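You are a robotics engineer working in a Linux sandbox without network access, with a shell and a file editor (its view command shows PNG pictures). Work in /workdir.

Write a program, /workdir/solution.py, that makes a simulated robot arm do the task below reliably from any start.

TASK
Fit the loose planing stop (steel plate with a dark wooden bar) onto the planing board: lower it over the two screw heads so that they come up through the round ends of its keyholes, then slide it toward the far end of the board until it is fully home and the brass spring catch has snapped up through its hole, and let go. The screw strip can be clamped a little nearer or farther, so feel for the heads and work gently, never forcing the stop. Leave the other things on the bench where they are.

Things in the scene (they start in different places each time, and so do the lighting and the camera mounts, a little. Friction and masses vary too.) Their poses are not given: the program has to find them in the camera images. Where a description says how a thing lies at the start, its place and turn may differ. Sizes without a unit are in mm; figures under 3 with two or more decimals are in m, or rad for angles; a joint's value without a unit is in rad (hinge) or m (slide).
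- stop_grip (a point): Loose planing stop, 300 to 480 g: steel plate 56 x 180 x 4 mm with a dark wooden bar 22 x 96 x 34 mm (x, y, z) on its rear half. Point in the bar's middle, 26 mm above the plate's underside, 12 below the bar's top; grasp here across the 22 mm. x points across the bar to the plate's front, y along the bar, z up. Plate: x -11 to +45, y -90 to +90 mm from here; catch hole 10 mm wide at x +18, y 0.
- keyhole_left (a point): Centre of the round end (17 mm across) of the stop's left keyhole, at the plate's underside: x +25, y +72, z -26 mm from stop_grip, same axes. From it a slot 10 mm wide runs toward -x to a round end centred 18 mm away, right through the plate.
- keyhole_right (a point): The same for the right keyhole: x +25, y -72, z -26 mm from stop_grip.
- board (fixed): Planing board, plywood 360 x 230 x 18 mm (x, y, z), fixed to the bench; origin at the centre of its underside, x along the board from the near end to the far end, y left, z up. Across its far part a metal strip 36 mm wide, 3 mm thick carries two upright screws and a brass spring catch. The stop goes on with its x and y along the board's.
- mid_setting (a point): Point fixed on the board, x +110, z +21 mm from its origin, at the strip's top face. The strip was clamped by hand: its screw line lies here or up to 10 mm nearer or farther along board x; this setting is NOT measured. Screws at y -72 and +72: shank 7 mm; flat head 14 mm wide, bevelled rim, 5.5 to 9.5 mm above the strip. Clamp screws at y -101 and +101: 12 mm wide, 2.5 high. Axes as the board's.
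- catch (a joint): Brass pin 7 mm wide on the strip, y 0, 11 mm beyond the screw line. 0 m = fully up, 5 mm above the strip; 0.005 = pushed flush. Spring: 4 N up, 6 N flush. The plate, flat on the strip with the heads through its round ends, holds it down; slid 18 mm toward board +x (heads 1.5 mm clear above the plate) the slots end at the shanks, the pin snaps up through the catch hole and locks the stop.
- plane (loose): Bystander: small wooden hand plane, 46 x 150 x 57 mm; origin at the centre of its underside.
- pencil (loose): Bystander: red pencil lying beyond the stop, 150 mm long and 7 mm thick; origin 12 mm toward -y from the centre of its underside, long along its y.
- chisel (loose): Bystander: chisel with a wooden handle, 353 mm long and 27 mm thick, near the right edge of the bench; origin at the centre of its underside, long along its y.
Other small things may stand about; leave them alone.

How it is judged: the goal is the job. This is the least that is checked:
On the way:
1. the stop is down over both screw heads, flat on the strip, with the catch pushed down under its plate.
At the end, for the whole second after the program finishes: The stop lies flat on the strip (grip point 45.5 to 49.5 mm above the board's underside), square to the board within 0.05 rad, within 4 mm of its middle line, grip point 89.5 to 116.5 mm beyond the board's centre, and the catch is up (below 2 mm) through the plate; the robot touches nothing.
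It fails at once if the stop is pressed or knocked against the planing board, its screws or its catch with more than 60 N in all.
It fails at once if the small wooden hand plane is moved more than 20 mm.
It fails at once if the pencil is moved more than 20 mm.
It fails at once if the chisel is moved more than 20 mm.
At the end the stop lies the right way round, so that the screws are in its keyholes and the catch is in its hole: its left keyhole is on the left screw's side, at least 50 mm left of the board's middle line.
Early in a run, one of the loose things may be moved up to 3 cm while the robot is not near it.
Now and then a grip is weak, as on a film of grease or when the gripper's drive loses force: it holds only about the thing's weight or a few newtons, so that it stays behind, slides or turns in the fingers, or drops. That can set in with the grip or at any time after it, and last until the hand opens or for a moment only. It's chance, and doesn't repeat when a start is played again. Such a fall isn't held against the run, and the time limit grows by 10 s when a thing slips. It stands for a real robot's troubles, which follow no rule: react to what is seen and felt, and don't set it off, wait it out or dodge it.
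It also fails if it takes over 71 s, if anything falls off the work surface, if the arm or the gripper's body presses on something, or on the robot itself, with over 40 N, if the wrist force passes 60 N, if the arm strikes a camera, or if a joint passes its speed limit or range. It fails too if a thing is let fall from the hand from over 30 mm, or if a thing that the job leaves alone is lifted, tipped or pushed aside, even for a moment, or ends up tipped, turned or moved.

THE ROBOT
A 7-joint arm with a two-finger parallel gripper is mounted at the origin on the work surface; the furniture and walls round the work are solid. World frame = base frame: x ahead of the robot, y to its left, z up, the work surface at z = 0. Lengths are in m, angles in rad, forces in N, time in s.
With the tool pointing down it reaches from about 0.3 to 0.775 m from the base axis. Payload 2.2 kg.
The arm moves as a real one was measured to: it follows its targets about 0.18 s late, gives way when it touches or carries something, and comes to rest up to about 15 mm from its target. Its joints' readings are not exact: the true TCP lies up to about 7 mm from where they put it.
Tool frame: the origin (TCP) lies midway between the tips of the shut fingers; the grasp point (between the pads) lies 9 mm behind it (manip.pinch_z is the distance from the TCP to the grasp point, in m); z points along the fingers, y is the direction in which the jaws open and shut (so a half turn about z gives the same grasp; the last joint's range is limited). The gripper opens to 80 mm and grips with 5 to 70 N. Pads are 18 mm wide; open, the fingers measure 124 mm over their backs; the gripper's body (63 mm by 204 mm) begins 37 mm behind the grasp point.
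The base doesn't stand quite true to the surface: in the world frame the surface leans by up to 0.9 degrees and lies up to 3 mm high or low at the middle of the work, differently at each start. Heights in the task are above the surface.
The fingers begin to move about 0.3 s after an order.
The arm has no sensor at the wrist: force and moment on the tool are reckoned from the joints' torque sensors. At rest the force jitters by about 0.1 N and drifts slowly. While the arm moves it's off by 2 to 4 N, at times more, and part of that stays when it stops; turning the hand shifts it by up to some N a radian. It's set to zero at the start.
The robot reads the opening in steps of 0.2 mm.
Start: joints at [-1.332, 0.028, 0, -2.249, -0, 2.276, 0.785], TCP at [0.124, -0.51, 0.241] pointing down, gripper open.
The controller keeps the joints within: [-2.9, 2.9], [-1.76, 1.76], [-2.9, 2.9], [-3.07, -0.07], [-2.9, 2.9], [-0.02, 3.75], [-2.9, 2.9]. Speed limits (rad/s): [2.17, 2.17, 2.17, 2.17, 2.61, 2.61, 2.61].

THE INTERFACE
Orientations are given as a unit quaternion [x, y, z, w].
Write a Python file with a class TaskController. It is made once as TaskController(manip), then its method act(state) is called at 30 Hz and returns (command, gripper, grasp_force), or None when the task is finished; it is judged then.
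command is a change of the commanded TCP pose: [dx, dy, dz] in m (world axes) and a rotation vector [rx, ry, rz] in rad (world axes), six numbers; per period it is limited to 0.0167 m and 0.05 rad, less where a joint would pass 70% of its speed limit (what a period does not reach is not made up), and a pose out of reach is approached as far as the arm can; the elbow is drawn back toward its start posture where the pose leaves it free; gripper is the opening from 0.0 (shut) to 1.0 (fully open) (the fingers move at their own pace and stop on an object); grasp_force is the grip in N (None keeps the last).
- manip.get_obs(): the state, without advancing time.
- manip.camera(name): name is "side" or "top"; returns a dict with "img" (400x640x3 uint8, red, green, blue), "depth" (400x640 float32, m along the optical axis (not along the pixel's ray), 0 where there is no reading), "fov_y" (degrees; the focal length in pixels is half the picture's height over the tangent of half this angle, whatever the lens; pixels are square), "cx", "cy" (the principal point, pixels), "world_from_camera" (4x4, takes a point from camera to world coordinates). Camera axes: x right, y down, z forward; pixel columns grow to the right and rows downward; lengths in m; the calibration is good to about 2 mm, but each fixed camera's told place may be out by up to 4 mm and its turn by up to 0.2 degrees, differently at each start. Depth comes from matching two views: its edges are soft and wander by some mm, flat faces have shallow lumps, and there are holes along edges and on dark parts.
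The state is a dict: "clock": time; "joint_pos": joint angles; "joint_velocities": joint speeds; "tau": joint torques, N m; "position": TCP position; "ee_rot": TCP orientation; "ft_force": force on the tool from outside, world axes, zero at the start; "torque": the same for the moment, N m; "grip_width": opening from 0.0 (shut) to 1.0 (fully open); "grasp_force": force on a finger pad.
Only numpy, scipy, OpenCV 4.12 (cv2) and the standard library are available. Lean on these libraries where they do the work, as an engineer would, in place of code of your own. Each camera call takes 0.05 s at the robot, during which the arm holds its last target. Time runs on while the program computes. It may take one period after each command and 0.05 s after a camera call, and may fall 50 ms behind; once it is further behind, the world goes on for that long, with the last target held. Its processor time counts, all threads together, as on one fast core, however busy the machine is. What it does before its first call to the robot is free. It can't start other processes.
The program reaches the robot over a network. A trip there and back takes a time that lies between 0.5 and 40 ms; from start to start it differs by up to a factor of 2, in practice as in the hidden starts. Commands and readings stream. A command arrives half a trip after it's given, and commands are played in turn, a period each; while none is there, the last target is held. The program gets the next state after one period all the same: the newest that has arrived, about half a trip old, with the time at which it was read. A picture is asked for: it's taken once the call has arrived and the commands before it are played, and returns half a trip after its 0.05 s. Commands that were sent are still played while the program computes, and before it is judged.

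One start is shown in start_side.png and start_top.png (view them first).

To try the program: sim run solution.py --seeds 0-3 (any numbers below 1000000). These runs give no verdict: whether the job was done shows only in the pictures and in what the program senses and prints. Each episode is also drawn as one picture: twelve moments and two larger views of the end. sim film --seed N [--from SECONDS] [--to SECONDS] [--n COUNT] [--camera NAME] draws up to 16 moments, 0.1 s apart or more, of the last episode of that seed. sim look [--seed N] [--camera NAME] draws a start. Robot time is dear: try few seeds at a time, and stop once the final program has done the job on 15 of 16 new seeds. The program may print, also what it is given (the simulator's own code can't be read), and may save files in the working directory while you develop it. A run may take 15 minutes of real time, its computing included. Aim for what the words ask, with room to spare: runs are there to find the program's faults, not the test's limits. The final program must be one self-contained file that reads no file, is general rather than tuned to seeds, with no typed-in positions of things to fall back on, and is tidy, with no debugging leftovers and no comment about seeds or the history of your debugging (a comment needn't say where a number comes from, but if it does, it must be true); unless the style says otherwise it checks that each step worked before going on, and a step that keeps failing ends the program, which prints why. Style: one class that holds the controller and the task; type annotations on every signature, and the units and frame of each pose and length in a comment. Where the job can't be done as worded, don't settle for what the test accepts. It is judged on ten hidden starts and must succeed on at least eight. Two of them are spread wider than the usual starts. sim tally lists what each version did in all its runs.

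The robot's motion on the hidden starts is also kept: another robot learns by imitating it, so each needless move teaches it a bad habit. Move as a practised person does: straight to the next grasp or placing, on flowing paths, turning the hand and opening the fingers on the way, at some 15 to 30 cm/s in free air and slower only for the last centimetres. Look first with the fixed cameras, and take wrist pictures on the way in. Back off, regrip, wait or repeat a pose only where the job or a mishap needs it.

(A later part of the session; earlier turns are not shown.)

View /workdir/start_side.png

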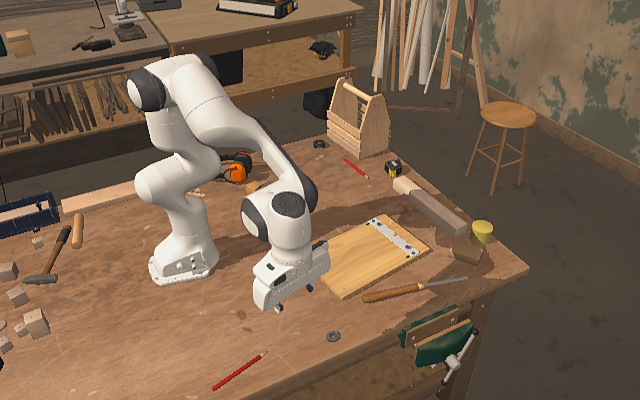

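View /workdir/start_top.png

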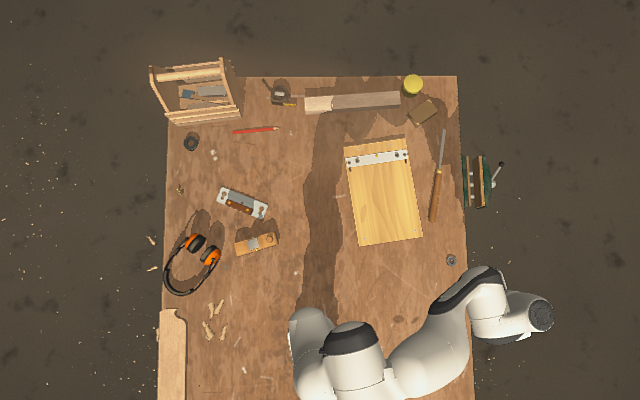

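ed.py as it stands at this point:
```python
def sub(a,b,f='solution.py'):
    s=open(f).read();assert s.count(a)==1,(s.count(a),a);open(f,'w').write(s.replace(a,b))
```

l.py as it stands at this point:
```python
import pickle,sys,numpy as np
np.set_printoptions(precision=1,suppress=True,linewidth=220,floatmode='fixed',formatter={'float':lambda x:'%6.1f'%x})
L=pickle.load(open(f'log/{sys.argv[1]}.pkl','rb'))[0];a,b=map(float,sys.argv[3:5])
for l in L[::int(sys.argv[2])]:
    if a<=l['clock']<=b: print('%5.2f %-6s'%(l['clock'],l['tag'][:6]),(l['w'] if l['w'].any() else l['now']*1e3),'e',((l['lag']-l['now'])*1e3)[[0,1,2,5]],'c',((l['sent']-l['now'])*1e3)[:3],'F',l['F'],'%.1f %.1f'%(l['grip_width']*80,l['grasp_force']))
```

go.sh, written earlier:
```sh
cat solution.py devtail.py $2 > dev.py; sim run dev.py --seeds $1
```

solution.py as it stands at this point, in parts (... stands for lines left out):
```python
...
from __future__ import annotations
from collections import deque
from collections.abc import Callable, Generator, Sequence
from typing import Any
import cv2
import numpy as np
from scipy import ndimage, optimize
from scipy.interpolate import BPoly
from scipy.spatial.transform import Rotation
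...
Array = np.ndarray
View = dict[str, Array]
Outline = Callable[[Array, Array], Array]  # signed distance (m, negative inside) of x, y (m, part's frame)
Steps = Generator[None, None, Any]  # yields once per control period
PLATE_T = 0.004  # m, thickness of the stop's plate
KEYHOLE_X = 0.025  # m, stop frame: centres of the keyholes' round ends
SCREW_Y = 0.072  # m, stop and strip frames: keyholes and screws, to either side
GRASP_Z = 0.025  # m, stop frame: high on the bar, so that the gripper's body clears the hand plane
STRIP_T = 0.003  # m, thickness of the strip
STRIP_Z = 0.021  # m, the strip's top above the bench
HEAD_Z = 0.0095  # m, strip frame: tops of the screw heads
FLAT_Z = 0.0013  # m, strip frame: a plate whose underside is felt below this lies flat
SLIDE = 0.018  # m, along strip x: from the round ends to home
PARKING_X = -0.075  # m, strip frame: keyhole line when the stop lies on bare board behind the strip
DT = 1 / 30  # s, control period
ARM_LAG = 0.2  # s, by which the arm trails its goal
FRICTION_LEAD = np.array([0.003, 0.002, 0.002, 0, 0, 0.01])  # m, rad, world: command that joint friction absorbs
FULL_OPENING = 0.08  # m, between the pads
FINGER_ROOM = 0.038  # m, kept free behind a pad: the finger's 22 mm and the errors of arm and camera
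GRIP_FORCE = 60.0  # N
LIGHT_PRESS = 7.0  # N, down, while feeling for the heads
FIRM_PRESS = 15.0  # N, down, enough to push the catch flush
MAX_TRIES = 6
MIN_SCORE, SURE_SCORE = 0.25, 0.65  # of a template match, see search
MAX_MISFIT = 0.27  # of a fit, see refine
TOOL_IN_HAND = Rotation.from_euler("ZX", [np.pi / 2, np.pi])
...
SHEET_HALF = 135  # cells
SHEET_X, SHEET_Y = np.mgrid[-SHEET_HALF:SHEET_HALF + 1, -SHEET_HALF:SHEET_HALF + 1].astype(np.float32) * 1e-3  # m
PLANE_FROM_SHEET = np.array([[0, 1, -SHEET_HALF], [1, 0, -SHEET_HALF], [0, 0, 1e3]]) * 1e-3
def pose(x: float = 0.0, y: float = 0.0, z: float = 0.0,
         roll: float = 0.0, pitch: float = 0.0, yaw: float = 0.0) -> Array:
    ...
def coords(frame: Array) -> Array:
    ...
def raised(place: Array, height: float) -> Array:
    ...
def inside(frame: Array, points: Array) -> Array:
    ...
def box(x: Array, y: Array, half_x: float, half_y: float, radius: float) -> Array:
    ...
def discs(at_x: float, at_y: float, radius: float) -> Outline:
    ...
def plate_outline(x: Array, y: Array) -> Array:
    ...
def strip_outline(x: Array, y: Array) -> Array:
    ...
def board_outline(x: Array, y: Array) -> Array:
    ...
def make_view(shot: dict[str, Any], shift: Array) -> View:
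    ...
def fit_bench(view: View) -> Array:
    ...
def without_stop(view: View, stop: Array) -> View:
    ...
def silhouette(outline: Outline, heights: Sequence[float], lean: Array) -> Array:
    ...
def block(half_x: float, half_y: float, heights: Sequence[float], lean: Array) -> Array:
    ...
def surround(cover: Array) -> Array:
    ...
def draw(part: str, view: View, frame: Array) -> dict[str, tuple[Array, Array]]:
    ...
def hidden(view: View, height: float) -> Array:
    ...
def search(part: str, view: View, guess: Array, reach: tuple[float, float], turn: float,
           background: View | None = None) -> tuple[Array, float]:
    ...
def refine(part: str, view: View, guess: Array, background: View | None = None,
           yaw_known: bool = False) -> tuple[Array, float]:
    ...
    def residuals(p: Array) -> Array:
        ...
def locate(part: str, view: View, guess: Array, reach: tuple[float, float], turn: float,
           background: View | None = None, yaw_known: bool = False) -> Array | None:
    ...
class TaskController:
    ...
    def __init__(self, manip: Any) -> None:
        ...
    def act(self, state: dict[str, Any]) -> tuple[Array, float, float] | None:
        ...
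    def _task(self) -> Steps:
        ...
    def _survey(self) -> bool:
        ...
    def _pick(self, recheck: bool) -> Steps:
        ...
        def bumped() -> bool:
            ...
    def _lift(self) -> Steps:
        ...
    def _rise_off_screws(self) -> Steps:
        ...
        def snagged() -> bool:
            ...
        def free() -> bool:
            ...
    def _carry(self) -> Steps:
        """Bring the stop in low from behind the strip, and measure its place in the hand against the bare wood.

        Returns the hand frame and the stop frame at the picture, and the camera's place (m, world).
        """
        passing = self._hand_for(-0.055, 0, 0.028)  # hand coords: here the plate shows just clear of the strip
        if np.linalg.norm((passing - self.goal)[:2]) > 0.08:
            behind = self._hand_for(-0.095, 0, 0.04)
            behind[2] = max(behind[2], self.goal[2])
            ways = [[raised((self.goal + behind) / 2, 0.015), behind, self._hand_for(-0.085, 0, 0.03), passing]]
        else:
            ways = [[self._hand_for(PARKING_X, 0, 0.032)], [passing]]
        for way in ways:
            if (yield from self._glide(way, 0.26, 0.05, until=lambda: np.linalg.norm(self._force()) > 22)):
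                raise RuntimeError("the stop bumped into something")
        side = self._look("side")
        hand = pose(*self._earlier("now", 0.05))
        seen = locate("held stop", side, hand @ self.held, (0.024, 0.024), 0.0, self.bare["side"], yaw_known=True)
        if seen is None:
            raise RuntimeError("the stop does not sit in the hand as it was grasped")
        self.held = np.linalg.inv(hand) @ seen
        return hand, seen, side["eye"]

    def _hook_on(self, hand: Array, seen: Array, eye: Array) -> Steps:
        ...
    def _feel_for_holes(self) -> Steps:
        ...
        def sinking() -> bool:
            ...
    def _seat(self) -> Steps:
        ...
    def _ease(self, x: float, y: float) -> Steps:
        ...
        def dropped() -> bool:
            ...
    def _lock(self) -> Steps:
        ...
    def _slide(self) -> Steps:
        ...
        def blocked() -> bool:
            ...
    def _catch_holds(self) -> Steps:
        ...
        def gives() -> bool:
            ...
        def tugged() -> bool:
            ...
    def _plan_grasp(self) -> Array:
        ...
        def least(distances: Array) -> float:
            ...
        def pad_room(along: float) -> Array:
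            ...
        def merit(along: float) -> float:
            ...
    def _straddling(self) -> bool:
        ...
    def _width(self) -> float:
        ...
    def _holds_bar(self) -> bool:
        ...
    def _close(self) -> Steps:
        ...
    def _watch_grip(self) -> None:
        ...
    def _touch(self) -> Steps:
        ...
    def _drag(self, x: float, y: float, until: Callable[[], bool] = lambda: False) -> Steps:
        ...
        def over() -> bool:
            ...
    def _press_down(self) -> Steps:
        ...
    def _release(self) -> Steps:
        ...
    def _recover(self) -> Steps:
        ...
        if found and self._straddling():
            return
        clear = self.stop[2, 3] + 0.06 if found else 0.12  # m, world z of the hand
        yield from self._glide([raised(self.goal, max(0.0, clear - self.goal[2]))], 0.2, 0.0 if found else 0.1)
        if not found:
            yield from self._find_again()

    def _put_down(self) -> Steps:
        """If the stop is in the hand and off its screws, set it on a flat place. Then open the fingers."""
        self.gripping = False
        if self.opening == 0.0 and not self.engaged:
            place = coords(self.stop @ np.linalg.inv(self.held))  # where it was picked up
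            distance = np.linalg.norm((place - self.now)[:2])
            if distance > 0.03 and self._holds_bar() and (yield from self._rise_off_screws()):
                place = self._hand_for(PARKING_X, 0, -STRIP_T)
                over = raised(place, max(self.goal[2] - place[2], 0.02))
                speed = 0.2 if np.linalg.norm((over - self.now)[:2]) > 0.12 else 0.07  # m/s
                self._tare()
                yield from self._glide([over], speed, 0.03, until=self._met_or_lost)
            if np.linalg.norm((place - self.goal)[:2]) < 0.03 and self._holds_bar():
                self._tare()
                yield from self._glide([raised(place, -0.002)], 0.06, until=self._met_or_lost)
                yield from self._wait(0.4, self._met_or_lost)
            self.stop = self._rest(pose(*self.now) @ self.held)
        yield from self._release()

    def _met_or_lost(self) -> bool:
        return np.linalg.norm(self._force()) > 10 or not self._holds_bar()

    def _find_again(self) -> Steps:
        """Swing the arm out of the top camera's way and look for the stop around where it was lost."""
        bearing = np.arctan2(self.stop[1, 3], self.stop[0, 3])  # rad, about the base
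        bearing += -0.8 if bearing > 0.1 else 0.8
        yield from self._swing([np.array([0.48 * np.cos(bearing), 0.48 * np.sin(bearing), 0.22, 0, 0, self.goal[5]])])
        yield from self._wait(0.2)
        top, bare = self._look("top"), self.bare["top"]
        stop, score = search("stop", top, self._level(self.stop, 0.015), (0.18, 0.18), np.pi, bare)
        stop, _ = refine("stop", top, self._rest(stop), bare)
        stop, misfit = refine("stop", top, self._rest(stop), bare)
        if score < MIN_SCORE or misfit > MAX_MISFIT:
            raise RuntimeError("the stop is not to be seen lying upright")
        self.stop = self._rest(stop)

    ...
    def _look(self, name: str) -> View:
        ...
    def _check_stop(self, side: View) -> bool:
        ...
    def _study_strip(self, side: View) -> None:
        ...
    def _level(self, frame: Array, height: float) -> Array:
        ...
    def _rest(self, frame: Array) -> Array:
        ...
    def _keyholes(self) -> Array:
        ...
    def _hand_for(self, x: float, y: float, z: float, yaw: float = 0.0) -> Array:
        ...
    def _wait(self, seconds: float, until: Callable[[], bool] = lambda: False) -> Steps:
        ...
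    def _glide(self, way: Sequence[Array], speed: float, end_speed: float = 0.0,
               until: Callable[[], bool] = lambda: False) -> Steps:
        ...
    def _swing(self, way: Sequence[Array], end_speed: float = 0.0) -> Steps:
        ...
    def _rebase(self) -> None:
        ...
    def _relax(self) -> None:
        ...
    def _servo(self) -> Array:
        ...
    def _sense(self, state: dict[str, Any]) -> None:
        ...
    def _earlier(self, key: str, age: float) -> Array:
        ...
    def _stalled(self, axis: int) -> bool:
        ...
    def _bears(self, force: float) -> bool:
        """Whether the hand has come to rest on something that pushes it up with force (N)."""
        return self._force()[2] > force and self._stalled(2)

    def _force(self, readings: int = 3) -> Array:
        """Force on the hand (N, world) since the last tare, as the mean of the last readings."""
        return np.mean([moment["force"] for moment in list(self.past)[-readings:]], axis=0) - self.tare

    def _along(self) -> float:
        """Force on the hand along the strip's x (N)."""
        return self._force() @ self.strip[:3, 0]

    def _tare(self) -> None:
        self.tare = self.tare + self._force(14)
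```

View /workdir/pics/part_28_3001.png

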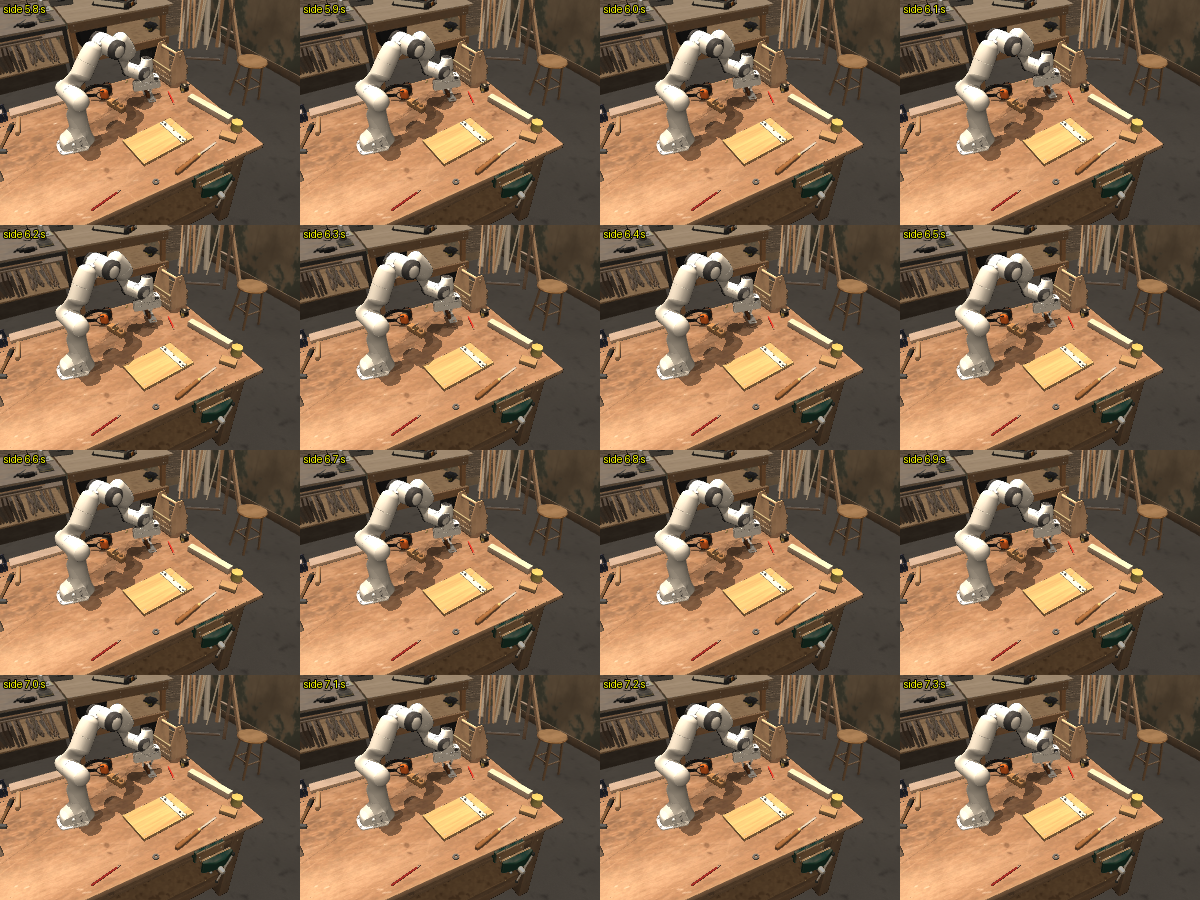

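```bash
cd /workdir && python3 - <<'E'
import cv2,numpy as np
im=cv2.imread('pics/part_28_3001.png')
T=[cv2.resize(im[r*225+55:r*225+115,c*300+120:c*300+185],None,fx=5,fy=5,interpolation=cv2.INTER_CUBIC) for r in range(4) for c in range(4)]
cv2.imwrite('a.png',np.vstack([np.hstack(T[i:i+4]) for i in range(0,16,4)]))
E
```

View /workdir/a.png

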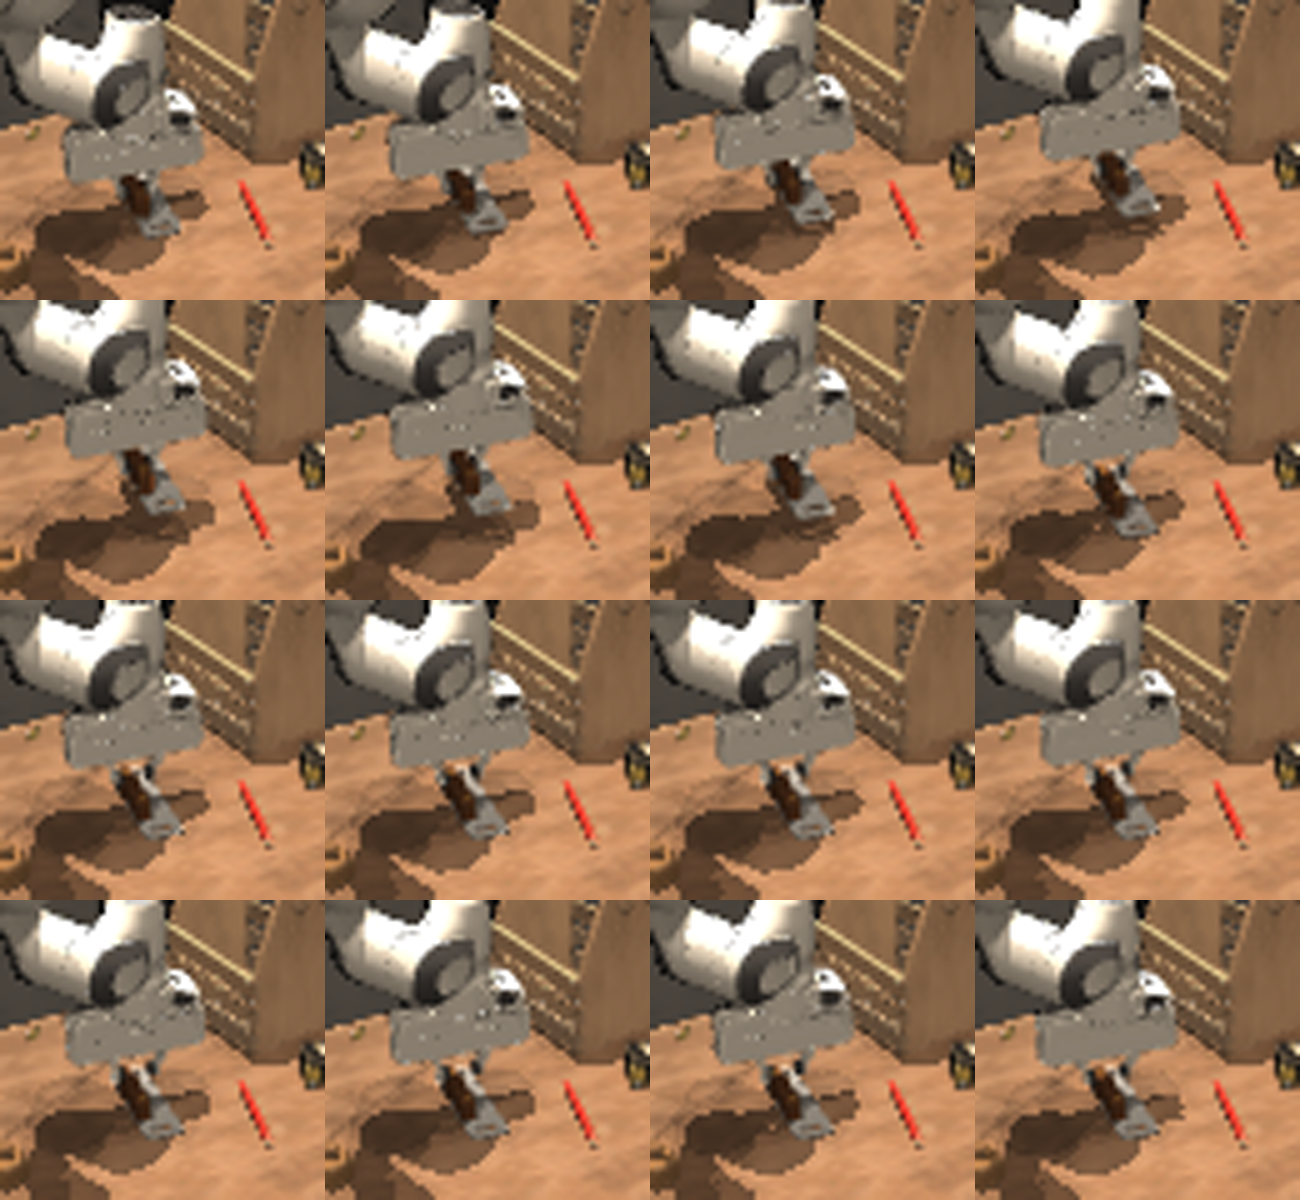

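```bash
cd /workdir && python3 - <<'E'
from ed import sub
s=open('solution.py').read()
a=s.index("    def _put_down(self)");b=s.index("    def _find_again(self)")
new='''    def _put_down(self) -> Steps:
        """If the stop is in the hand and off its screws, set it on a flat place. Then open the fingers."""
        def down() -> bool:
            return self.engaged or self._bears(8) or not self._holds_bar()

        self.gripping = False
        if self.opening == 0.0 and not self.engaged:
            place = coords(self.stop @ np.linalg.inv(self.held))  # hand coords where it was picked up
            distance = np.linalg.norm((place - self.now)[:2])  # m
            if distance > 0.03 and self._holds_bar() and (yield from self._rise_off_screws()):
                place = self._hand_for(PARKING_X, 0, -STRIP_T)
                over = raised(place, max(self.goal[2] - place[2], 0.02))
                speed = 0.2 if np.linalg.norm((over - self.now)[:2]) > 0.12 else 0.07  # m/s
                if (yield from self._glide([over], speed, 0.03, until=lambda: self._hit() or not self._holds_bar())):
                    self._relax()
                    stop = pose(*self.now) @ self.held
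                    place = raised(self.now, (self._rest(stop) - stop)[2, 3])
            yield from self._glide([raised(place, -0.002)], 0.06, until=down)
            yield from self._wait(0.4, down)
            self.stop = self._rest(pose(*self.now) @ self.held)
        yield from self._release()

'''
open('solution.py','w').write(s[:a]+new+s[b:])
sub("until=lambda: np.linalg.norm(self._force()) > 22)","until=self._hit)")
sub('''    def _along(self)''','''    def _hit(self) -> bool:
        """Whether the force on the hand is more than carrying the stop can explain."""
        return np.linalg.norm(self._force()) > 20

    def _along(self)''')
E
awk 'length>120' solution.py; cat > f4.py <<'E'
F4={28737:lambda s,w:s.tag=='_carry',24820:lambda s,w:s.tag=='_carry' and w[1]<330,26336:lambda s,w:s.tag=='_lift' and w[2]>-5}
class TaskController(TaskController):
    fired=False;on=False
    def act(s,st):
        c=F4.get(int(abs(s.pics[0][1]['world_from_camera'][0,3])*1e5)) if s.pics else None
        if c and not s.fired and s.gripping and c(s,s._keyholes()*1e3): s.fired=s.on=True;print('FAULT',s._keyholes()*1e3)
        if s.opening>0:s.on=False
        r=super().act(st)
        return (r[0],r[1],25.) if r and s.on else r
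E
sh go.sh 4,5,7 f4.py | cut -c1-110 | grep -v "_feel\|_seat\|_catch\|_hook"; sim tally | tail -2
```

```text
seed 4: ran (18.94 s, 0.16 s of it while the program computed)
  peaks (forces smoothed over 0.04 s; joint_speed as a share of its limit): {'wrist_N': 16.63, 'joint_speed': 
  printed:
    0.17 _pick  stop [ 507.1  170.3    2.5   -4.9   10.8 -322.2] op 80 s:strip 0.79 r:strip 0.16 s:stop 0.78 r
    5.35 _lift  stop [ 527.7  165.6    2.3   -7.6    2.6 -317.8] op 0 s:stop 0.80 r:stop 0.11 s:strip 0.84 r:s
    5.72 _carry  held [  0.0   1.5 -25.0   7.8   0.0   0.0] strip [ 570.6 -270.2 -252.1] [-3.2  0.7]
    FAULT [-124.8  412.6  -18.2   11.1   -3.4  -69.9]
    Try 1 failed at 5.8 s: the grip is weak.
    5.82 _recover [-123.8  413.4  -10.8   11.3   -2.1  -70.5]
    7.15 _release [-125.8  410.3  -20.7   -0.3   -9.3  -59.8]
    7.74 _pick  stop [ 517.4  169.4    2.4   -4.9   10.8 -312.3] op 37 s:held  0.57 r:held  0.12
    8.44 _lift  stop [ 527.1  166.2    2.3   -5.7    8.3 -315.5] op 0
    8.81 _carry  held [  0.0   0.8 -25.0  -1.5   0.0   0.0] strip [ 570.6 -270.2 -252.1] [-3.2  0.7]
    13.87 _slide [ 0.6  0.2  0.2  8.2  0.1 -4.1]
    16.07 _release [18.7  0.0  0.5  9.0  8.2  1.0]
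    Done: the stop is home and its catch holds.
    log 28737
seed 5: ran (21.13 s, 0.18 s of it while the program computed)
  peaks (forces smoothed over 0.04 s; joint_speed as a share of its limit): {'wrist_N': 15.93, 'joint_speed': 
  printed:
    0.16 _pick  stop [ 408.3  312.1    6.4   13.0   -0.4 -402.0] op 80 s:strip 0.76 r:strip 0.16 s:stop 0.71 r
    5.53 _lift  stop [ 408.3  312.1    6.4    9.0  -10.0 -398.5] op 0 s:stop 0.78 r:stop 0.11 s:strip 0.84 r:s
    6.16 _carry  held [  0.0  14.5 -24.8   4.8   0.0   0.0] strip [ 653.5 -211.2 -127.4] [-2.9 -5.3]
    FAULT [-213.4  328.9   86.3   -8.4    7.3 -200.1]
    Try 1 failed at 7.2 s: the grip is weak.
    7.19 _recover [-205.0  303.9   85.1   -8.8    7.9 -187.0]
    11.06 _release [-74.9   1.1  -1.7   1.9  -3.7   4.6]
    11.65 _pick  stop [ 549.7 -188.9   18.0   13.0   -0.4 -116.3] op 37 s:held  0.44 r:held  0.12
    12.32 _lift  stop [ 556.3 -189.7   18.0   12.2   -7.1 -122.6] op 0
    12.68 _carry  held [  0.0  19.9 -25.8  -4.8   0.0   0.0] strip [ 653.5 -211.2 -127.4] [-2.9 -5.3]
    16.07 _slide [-0.7  0.6 -0.1 -0.8  3.0 -0.3]
    18.27 _release [18.3  0.0  0.0 -2.7  5.9 -0.9]
    Done: the stop is home and its catch holds.
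    log 24820
seed 7: ran (19.79 s, 0.31 s of it while the program computed)
  peaks (forces smoothed over 0.04 s; joint_speed as a share of its limit): {'wrist_N': 22.59, 'joint_speed': 
  printed:
    0.16 _pick  stop [408.9 243.8   5.0  10.8 -10.8  30.1] op 80 s:strip 0.81 r:strip 0.14 s:stop 0.74 r:stop 
    5.48 _lift  stop [399.3 237.3   4.9  11.1 -16.3  51.2] op 0 s:stop 0.72 r:stop 0.14 s:strip 0.83 r:strip 0
    FAULT [-311.3  424.3   -0.4    7.7    2.4  189.4]
    6.08 _carry  held [  0.0 -27.3 -25.1   8.0   0.0   0.0] strip [ 666.0 -226.2 -163.2] [ 5.1 -3.2]
    Try 1 failed at 6.1 s: the grip is weak.
    6.12 _recover [-308.3  427.9   20.6    8.2   -0.7  189.7]
    6.55 _release [-315.0  422.3   11.0    7.9   11.8  194.8]
    7.43 _pick  stop [395.9 250.4   4.9  10.8 -10.8  51.7] op 37 s:stop 0.69 r:stop 0.17
    8.83 _lift  stop [398.1 250.5   5.0  10.7  -8.6  49.6] op 0
    9.43 _carry  held [  0.0 -13.2 -25.8   1.5   0.0   0.0] strip [ 666.0 -226.2 -163.2] [ 5.1 -3.2]
    14.69 _slide [-0.7 -0.2 -1.6 -0.8  1.1 -0.8]
    16.93 _release [18.5 -0.5 -1.3 -5.6  5.3  0.2]
    Done: the stop is home and its catch holds.
    log 26336
seed 4 drawn, picture: /workdir/pics/film_101_4.png
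seed 5 drawn, picture: /workdir/pics/film_101_5.png
seed 7 drawn, picture: /workdir/pics/film_101_7.png
3 run
version 19, dev.py: 3 runs, on seeds 4-5,7; peak wrist force 23 N, highest fall 6 mm, largest shift of a thing to be left alone 0 mm
The program as it stands hasn't run.
```

```bash
cd /workdir && python3 l.py 26336 1 5.9 7.1 | cut -c1-175
```

```text
 5.92 _lift  [-312.4  421.4  -14.3    9.0    0.2  190.6] e [  -1.5   -1.7   11.9   14.3] c [  -0.2    0.3   61.9] F [   0.2    1.7   -6.2] 21.6 59.8
 5.95 _lift  [-312.2  422.2  -10.7    8.5    1.3  190.2] e [  -1.8   -2.4   13.6   14.7] c [  -0.9   -1.1   64.7] F [  -0.8   -1.5   -8.1] 21.6 59.8
 5.98 _lift  [-311.9  423.2   -6.0    8.0    2.2  189.7] e [  -2.4   -3.3   14.9   15.2] c [  -1.9   -2.7   66.0] F [   1.8   -0.9   -6.9] 21.6 59.8
 6.02 _lift  [-311.3  424.3   -0.4    7.7    2.4  189.4] e [  -3.1   -4.3   15.9   15.5] c [  -3.4   -4.4   66.0] F [  -0.1    0.1   -5.6] 21.6 59.8
 6.05 _lift  [-310.4  425.6    6.1    7.7    1.9  189.4] e [  -4.0   -5.3   16.1   15.6] c [  -5.1   -6.0   62.1] F [  -0.9    0.1   -6.8] 21.6 59.8
 6.08 _carry [-309.4  426.8   13.1    7.9    0.7  189.5] e [  -5.1   -6.3   15.7   15.4] c [  -6.3   -9.5   60.7] F [   0.6    0.6   -6.3] 21.6 59.8
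 6.12 _recov [-308.3  427.9   20.6    8.2   -0.7  189.7] e [   0.0    0.0    0.0    0.0] c [  -5.4   -7.5   37.6] F [   1.7    0.3   -6.2] 21.8 24.9
 6.15 _recov [-307.2  428.8   28.2    8.5   -2.0  190.0] e [  -1.1   -0.6   -7.6   -0.3] c [  -5.7   -6.3   14.1] F [   0.1    1.4   -5.8] 21.8 24.9
 6.18 _recov [-306.2  429.4   35.7    8.6   -3.1  190.2] e [  -2.0   -1.0  -15.1   -0.4] c [  -6.5   -5.4   -9.3] F [   0.1    3.8   -6.2] 21.8 24.9
 6.22 _recov [-305.5  429.7   42.9    8.5   -3.9  190.2] e [  -2.7   -1.1  -22.2   -0.5] c [  -8.0   -4.7  -32.4] F [   0.9    0.6   -5.6] 21.8 24.9
 6.25 _recov [-304.9  429.6   49.1    8.4   -5.6  189.3] e [  -3.2   -0.8  -28.4    0.5] c [  -9.9   -4.6  -43.9] F [   1.0    0.3   -1.6] 21.8 24.9
 6.28 _recov [-304.2  429.4   53.3    9.1   -9.4  188.6] e [  -3.7   -0.5  -32.5    1.2] c [ -11.9   -4.5  -50.3] F [   0.4   -0.4    0.8] 21.8 24.9
 6.32 _recov [-304.0  429.1   54.5   10.1  -11.8  188.4] e [  -3.7   -0.2  -33.7    1.4] c [ -12.3   -4.2  -53.8] F [   0.6    1.3    2.2] 21.8 25.0
 6.35 _recov [-304.6  428.5   52.7   10.9  -11.8  188.2] e [  -3.2    0.2  -32.5    2.0] c [ -11.3   -3.8  -54.3] F [   0.9    0.1    1.7] 21.8 25.0
 6.38 _recov [-305.7  427.5   48.2   11.3  -10.1  188.3] e [  -2.3    0.7  -29.4    2.6] c [  -9.4   -2.8  -52.0] F [   0.5    0.5    0.4] 21.8 25.0
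 6.42 _recov [-307.4  426.3   41.7   11.0   -6.3  188.7] e [  -0.9    1.3  -24.9    3.3] c [  -6.8   -1.9  -47.8] F [   2.2   -0.9   -0.7] 21.8 25.0
 6.45 _recov [-309.6  424.8   34.0    9.8   -0.7  189.0] e [   0.9    2.0  -19.2    4.0] c [  -4.0   -0.6  -42.4] F [   0.9    0.1   -2.2] 21.8 24.6
 6.48 _recov [-311.5  423.8   26.1    9.1    4.2  190.2] e [   2.5    2.2  -13.4    3.8] c [  -1.5   -0.7  -36.7] F [   0.0    1.5   -2.3] 21.6 25.0
 6.52 _recov [-313.4  423.1   18.3    8.5    8.5  192.2] e [   3.9    2.3   -7.6    2.9] c [   0.8   -0.7  -30.4] F [   1.4    0.3   -3.5] 21.3 25.0
 6.55 _relea [ 397.8  267.6   62.5   12.5   -0.8   31.7] e [   0.0    0.0    0.0    0.0] c [   0.8   -0.1   -7.3] F [   0.7    0.8   -1.0] 17.9 0.0
 6.58 _relea [ 396.7  267.1   56.2   12.6    0.4   34.4] e [   1.1    0.5    6.3   -2.8] c [   3.6    1.7   12.0] F [   0.1    0.8   -1.2] 11.4 0.0
 6.62 _relea [ 397.8  267.5   53.0   16.7   -6.6   37.0] e [   0.0    0.1    9.6   -5.3] c [  -1.5   -0.4   16.5] F [   1.6    1.8   12.8] 5.8 6.2
 6.65 _relea [ 400.3  268.3   53.2   21.1  -17.0   38.5] e [  -2.5   -0.7    9.3   -6.9] c [  -5.8   -2.2   14.7] F [   4.3    1.6   11.4] 2.9 5.9
 6.68 _relea [ 401.0  268.4   53.5   22.2  -19.8   38.7] e [  -3.2   -0.8    9.0   -7.0] c [  -6.4   -1.4   14.9] F [   2.9    2.1    0.8] 1.5 0.7
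 6.72 _relea [ 400.9  268.2   53.7   20.9  -18.6   38.4] e [  -3.1   -0.6    8.8   -6.8] c [  -5.3   -0.7   15.1] F [   2.8    1.9   -2.2] 0.7 0.0
 6.75 _relea [ 400.4  267.7   54.2   17.9  -15.1   37.3] e [  -2.6   -0.1    8.3   -5.6] c [  -4.2    0.3   15.1] F [   2.1    0.6   -2.1] 0.5 0.0
 6.78 _relea [ 399.5  267.1   55.1   13.8   -9.9   35.4] e [  -1.7    0.5    7.5   -3.7] c [  -2.6    1.5   13.7] F [   1.4    0.9   -2.3] 0.5 0.0
 6.82 _relea [ 398.7  266.7   56.2   10.1   -5.0   33.3] e [  -0.8    0.9    6.4   -1.6] c [  -1.4    2.0   11.6] F [   2.6   -0.1   -1.2] 0.5 0.0
 6.85 _relea [ 398.2  266.6   57.5    8.0   -1.9   31.4] e [  -0.3    1.0    5.0    0.3] c [  -1.2    1.7    9.7] F [   1.5    0.5   -1.5] 0.5 0.0
 6.88 _relea [ 398.1  266.9   59.0    7.5   -1.0   29.8] e [  -0.2    0.7    3.5    1.9] c [  -1.8    0.9    7.8] F [   2.6    0.5   -1.9] 0.5 0.0
 6.92 _relea [ 398.3  267.4   60.6    8.3   -1.8   28.5] e [  -0.5    0.2    2.0    3.1] c [  -2.7   -0.1    5.8] F [   0.9   -0.2   -1.5] 1.7 0.0
 6.95 _relea [ 398.8  267.9   61.9    9.8   -3.7   27.6] e [  -1.0   -0.3    0.6    4.1] c [  -3.8   -1.1    3.9] F [  -0.0   -1.4   -0.6] 3.9 0.0
 6.98 _relea [ 399.2  268.3   62.9   11.1   -5.2   26.8] e [  -1.4   -0.7   -0.3    4.9] c [  -4.5   -1.5    2.9] F [   0.3   -0.8   -0.6] 6.5 0.0
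 7.02 _relea [ 399.5  268.5   63.4   11.9   -6.1   25.9] e [  -1.6   -0.8   -0.9    5.7] c [  -4.9   -1.5    2.6] F [   0.2   -0.4   -1.1] 9.7 0.0
 7.05 _relea [ 399.5  268.4   63.6   12.1   -6.0   25.0] e [  -1.7   -0.8   -1.1    6.7] c [  -4.9   -1.3    2.7] F [   0.3   -0.3   -1.5] 12.9 0.0
 7.08 _relea [ 399.4  268.3   63.5   11.8   -5.1   23.9] e [  -1.6   -0.7   -1.0    7.7] c [  -4.6   -1.0    3.1] F [   0.7   -0.3   -1.7] 16.0 0.0
```

```bash
cd /workdir && (sim run solution.py --seeds 4000-4007; sim run solution.py --seeds 4008-4015) | grep -v "drawn\|printed"; sim tally | tail -1; python3 - <<'E'
import cv2,glob,numpy as np
T=[]
for s in range(4000,4016):
    im=cv2.imread(glob.glob(f'pics/film_*_{s}.png')[0])[850:1030,830:1060]
    im=cv2.resize(im,None,fx=1.7,fy=1.7,interpolation=cv2.INTER_CUBIC);cv2.putText(im,str(s),(4,18),0,.6,(255,255,255),2);T.append(im)
cv2.imwrite('a.png',np.vstack([np.hstack(T[i:i+4]) for i in range(0,16,4)]))
E
```

View /workdir/a.png

```text
seed 4000: ran (15.86 s, 0.16 s of it while the program computed)
  peaks (forces smoothed over 0.04 s; joint_speed as a share of its limit): {'wrist_N': 15.36, 'joint_speed': 0.31}
    Done: the stop is home and its catch holds.
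seed 4001: ran (12.93 s, 0.2 s of it while the program computed)
  peaks (forces smoothed over 0.04 s; joint_speed as a share of its limit): {'wrist_N': 19.56, 'joint_speed': 0.28}
    Try 1 failed at 4.9 s: a finger landed on something.
    Try 2 failed at 6.2 s: a finger landed on something.
    Try 3 failed at 7.6 s: a finger landed on something.
    Try 4 failed at 8.9 s: a finger landed on something.
    Try 5 failed at 10.3 s: a finger landed on something.
    Try 6 failed at 11.6 s: a finger landed on something.
    Giving up after 6 tries.
seed 4002: ran (16.58 s, 0.22 s of it while the program computed)
  peaks (forces smoothed over 0.04 s; joint_speed as a share of its limit): {'wrist_N': 16.54, 'joint_speed': 0.28}
    Done: the stop is home and its catch holds.
seed 4003: ran (15.18 s, 0.23 s of it while the program computed)
  peaks (forces smoothed over 0.04 s; joint_speed as a share of its limit): {'wrist_N': 14.93, 'joint_speed': 0.28}
    Done: the stop is home and its catch holds.
seed 4004: ran (15.76 s, 0.17 s of it while the program computed)
  peaks (forces smoothed over 0.04 s; joint_speed as a share of its limit): {'wrist_N': 16.54, 'joint_speed': 0.27}
    Done: the stop is home and its catch holds.
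seed 4005: ran (19.67 s, 0.16 s of it while the program computed)
  peaks (forces smoothed over 0.04 s; joint_speed as a share of its limit): {'wrist_N': 14.46, 'joint_speed': 0.3}
    Try 1 failed at 7.5 s: the grip is weak.
    Done: the stop is home and its catch holds.
seed 4006: ran (15.68 s, 0.16 s of it while the program computed)
  peaks (forces smoothed over 0.04 s; joint_speed as a share of its limit): {'wrist_N': 17.11, 'joint_speed': 0.27}
    Done: the stop is home and its catch holds.
seed 4007: ran (15.6 s, 0.17 s of it while the program computed)
  peaks (forces smoothed over 0.04 s; joint_speed as a share of its limit): {'wrist_N': 17.43, 'joint_speed': 0.3}
    Done: the stop is home and its catch holds.
8 run
seed 4008: ran (14.92 s, 0.23 s of it while the program computed)
  peaks (forces smoothed over 0.04 s; joint_speed as a share of its limit): {'wrist_N': 16.97, 'joint_speed': 0.3}
    Done: the stop is home and its catch holds.
seed 4009: ran (14.77 s, 0.2 s of it while the program computed)
  peaks (forces smoothed over 0.04 s; joint_speed as a share of its limit): {'wrist_N': 19.0, 'joint_speed': 0.25}
    Done: the stop is home and its catch holds.
seed 4010: ran (15.84 s, 0.2 s of it while the program computed)
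  peaks (forces smoothed over 0.04 s; joint_speed as a share of its limit): {'wrist_N': 17.62, 'joint_speed': 0.27}
    Done: the stop is home and its catch holds.
seed 4011: ran (16.1 s, 0.17 s of it while the program computed)
  peaks (forces smoothed over 0.04 s; joint_speed as a share of its limit): {'wrist_N': 15.76, 'joint_speed': 0.28}
    Done: the stop is home and its catch holds.
seed 4012: ran (18.25 s, 0.26 s of it while the program computed)
  peaks (forces smoothed over 0.04 s; joint_speed as a share of its limit): {'wrist_N': 17.78, 'joint_speed': 0.31}
    Try 1 failed at 6.1 s: the grip is weak.
    Done: the stop is home and its catch holds.
seed 4013: ran (15.37 s, 0.25 s of it while the program computed)
  peaks (forces smoothed over 0.04 s; joint_speed as a share of its limit): {'wrist_N': 15.94, 'joint_speed': 0.27}
    Done: the stop is home and its catch holds.
seed 4014: ran (16.01 s, 0.27 s of it while the program computed)
  peaks (forces smoothed over 0.04 s; joint_speed as a share of its limit): {'wrist_N': 17.23, 'joint_speed': 0.25}
    Done: the stop is home and its catch holds.
seed 4015: ran (14.91 s, 0.25 s of it while the program computed)
  peaks (forces smoothed over 0.04 s; joint_speed as a share of its limit): {'wrist_N': 16.37, 'joint_speed': 0.29}
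    Done: the stop is home and its catch holds.
8 run
version 20, solution.py as it stands: 16 runs, on seeds 4000-4015; peak wrist force 20 N, highest fall 0 mm, largest shift of a thing to be left alone 0 mm
```

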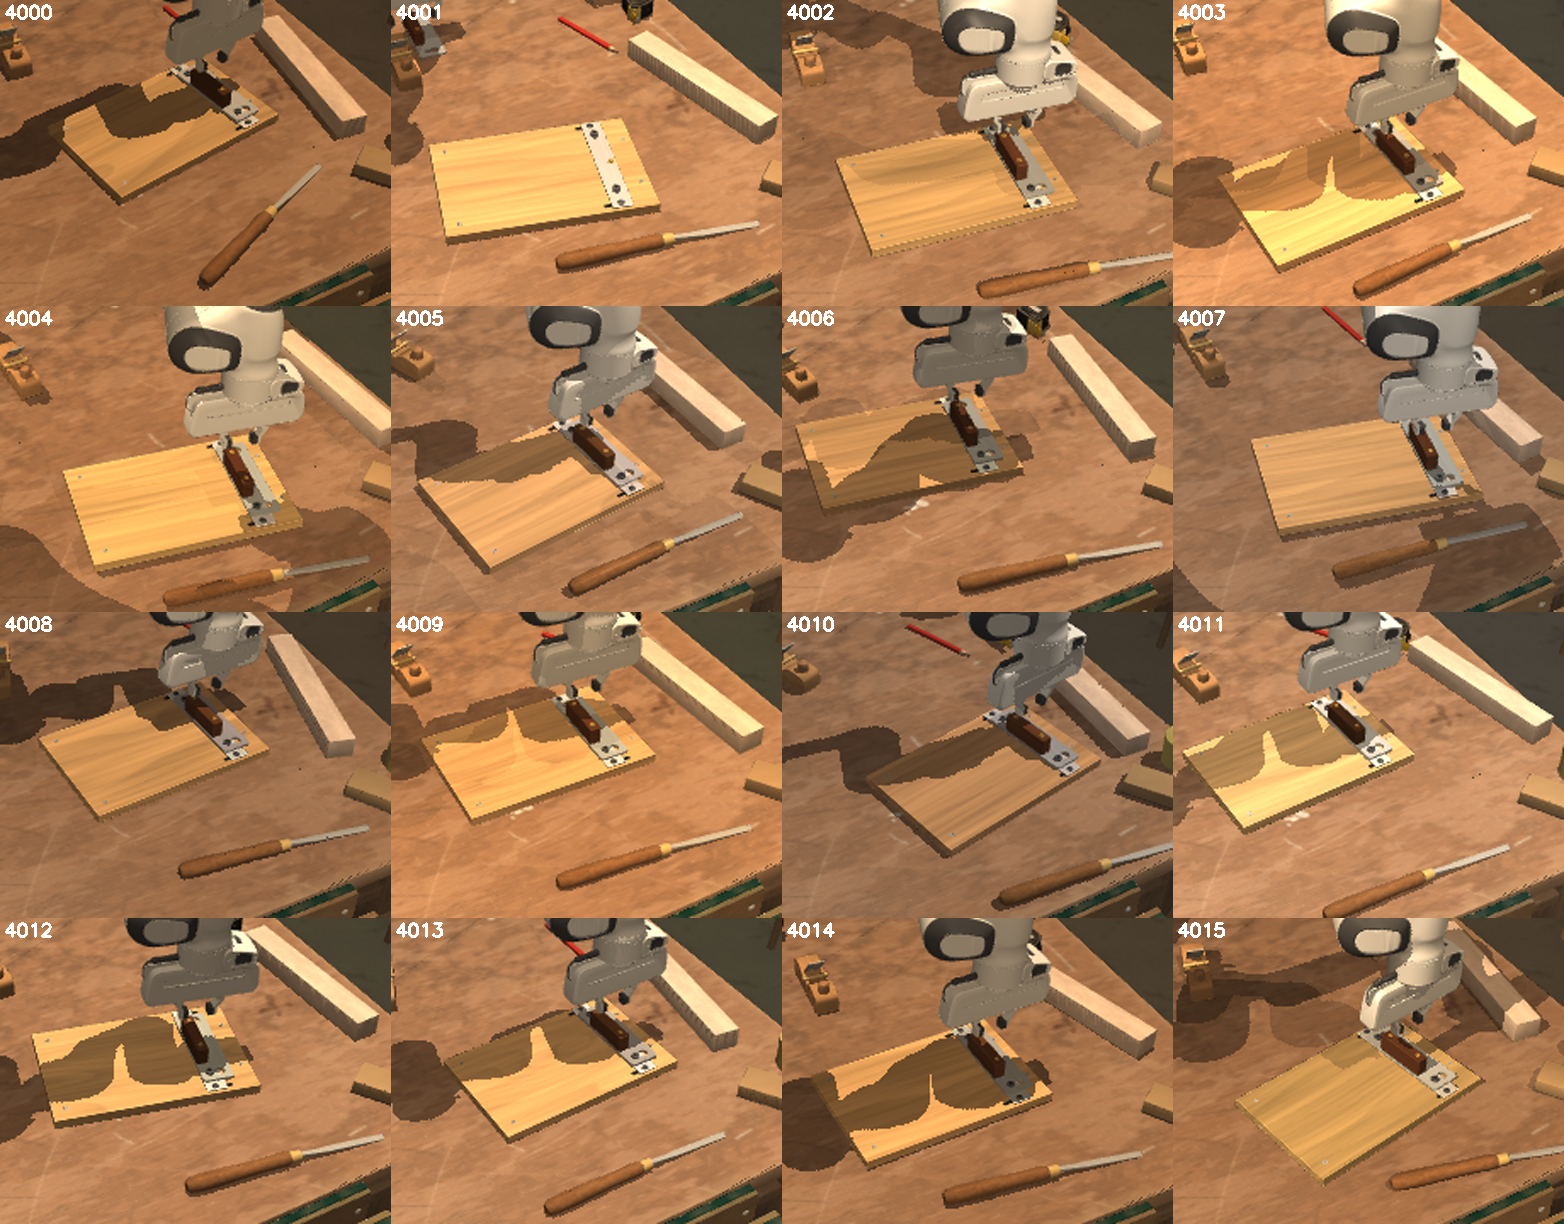

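```bash
cd /workdir && ls pics/film_*_4001.png; sim film --seed 4001 --from 4.0 --to 12.8 --n 4 --camera side; python3 - <<'E'
import cv2,glob,numpy as np
im=cv2.imread(glob.glob('pics/film_*_4001.png')[0])
a=cv2.resize(im[780:960,760:960],None,fx=4,fy=4,interpolation=cv2.INTER_CUBIC)
b=cv2.resize(im[840:1020,150:350],None,fx=4,fy=4,interpolation=cv2.INTER_CUBIC)
cv2.imwrite('a.png',np.hstack([a,b]))
E
sim look --seed 4001 --camera top
```

View /workdir/a.png

```text
pics/film_109_4001.png
picture: /workdir/pics/part_29_4001.png
picture: /workdir/pics/look_2.png
```

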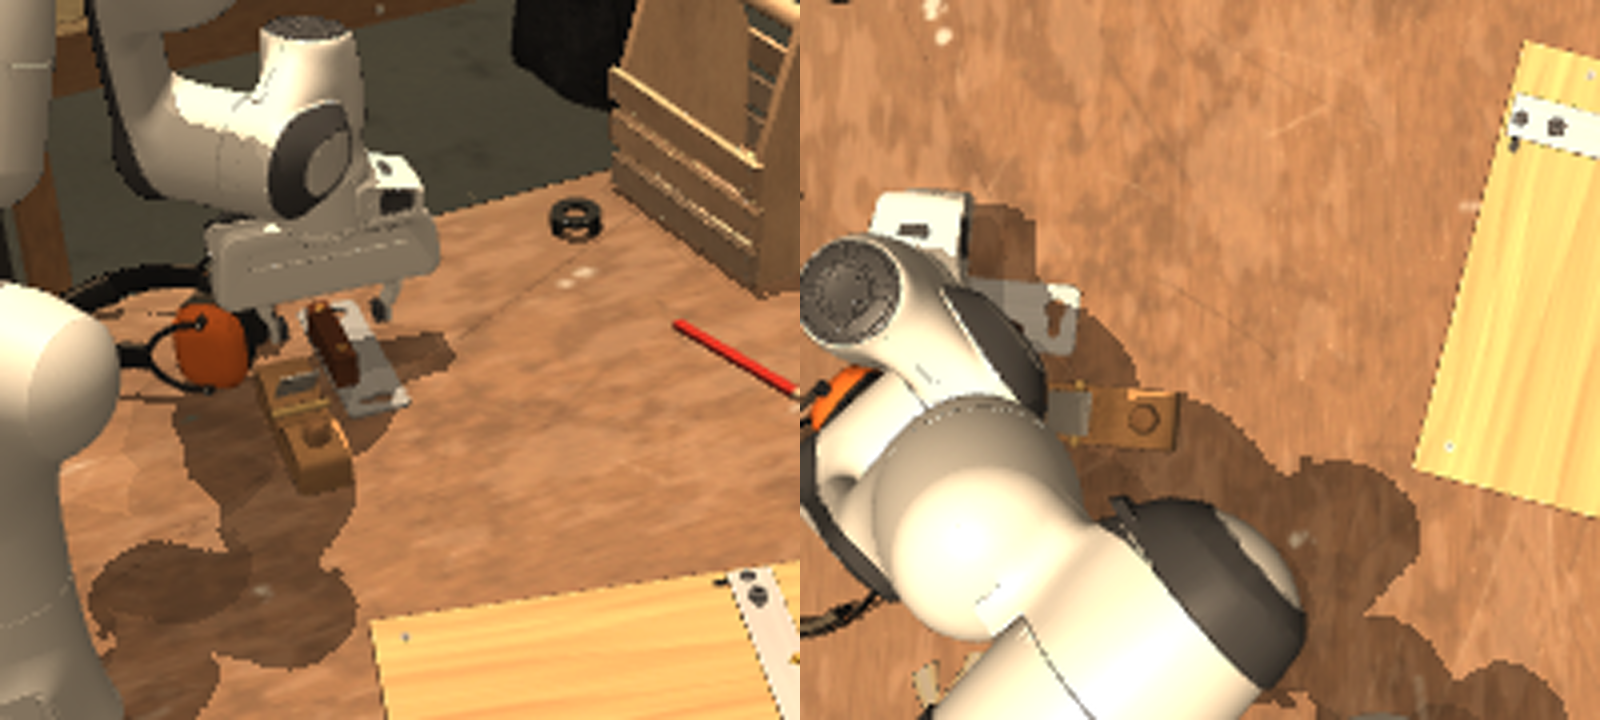

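```bash
cd /workdir && python3 -m py_compile solution.py && awk 'length>120' solution.py; grep -n -i "seed\|debug\|open(\|pickle\|todo" solution.py; grep -n "print(" solution.py; wc -l solution.py; python3 - <<'E'
import ast
t=ast.parse(open('solution.py').read());src=open('solution.py').read()
for n in ast.walk(t):
    if isinstance(n,ast.FunctionDef):
        if n.returns is None or any(a.annotation is None and a.arg!='self' for a in n.args.args): print('untyped',n.name)
        if src.count(n.name)<2 and n.name not in('act','__init__'): print('unused',n.name)
E
sim tally | tail -1
```

```text
326:            print("Giving up: the cameras do not show both the stop and the screw strip.")
341:                print("Done: the stop is home and its catch holds.")
344:                print(f"Try {attempt + 1} failed at {self.state['clock']:.1f} s: {mishap}.")
348:        print(f"Giving up after {MAX_TRIES} tries.")
658:            print("The fingers are slow to open.")
897 solution.py
version 20, solution.py as it stands: 16 runs, on seeds 4000-4015; peak wrist force 20 N, highest fall 0 mm, largest shift of a thing to be left alone 0 mm
```

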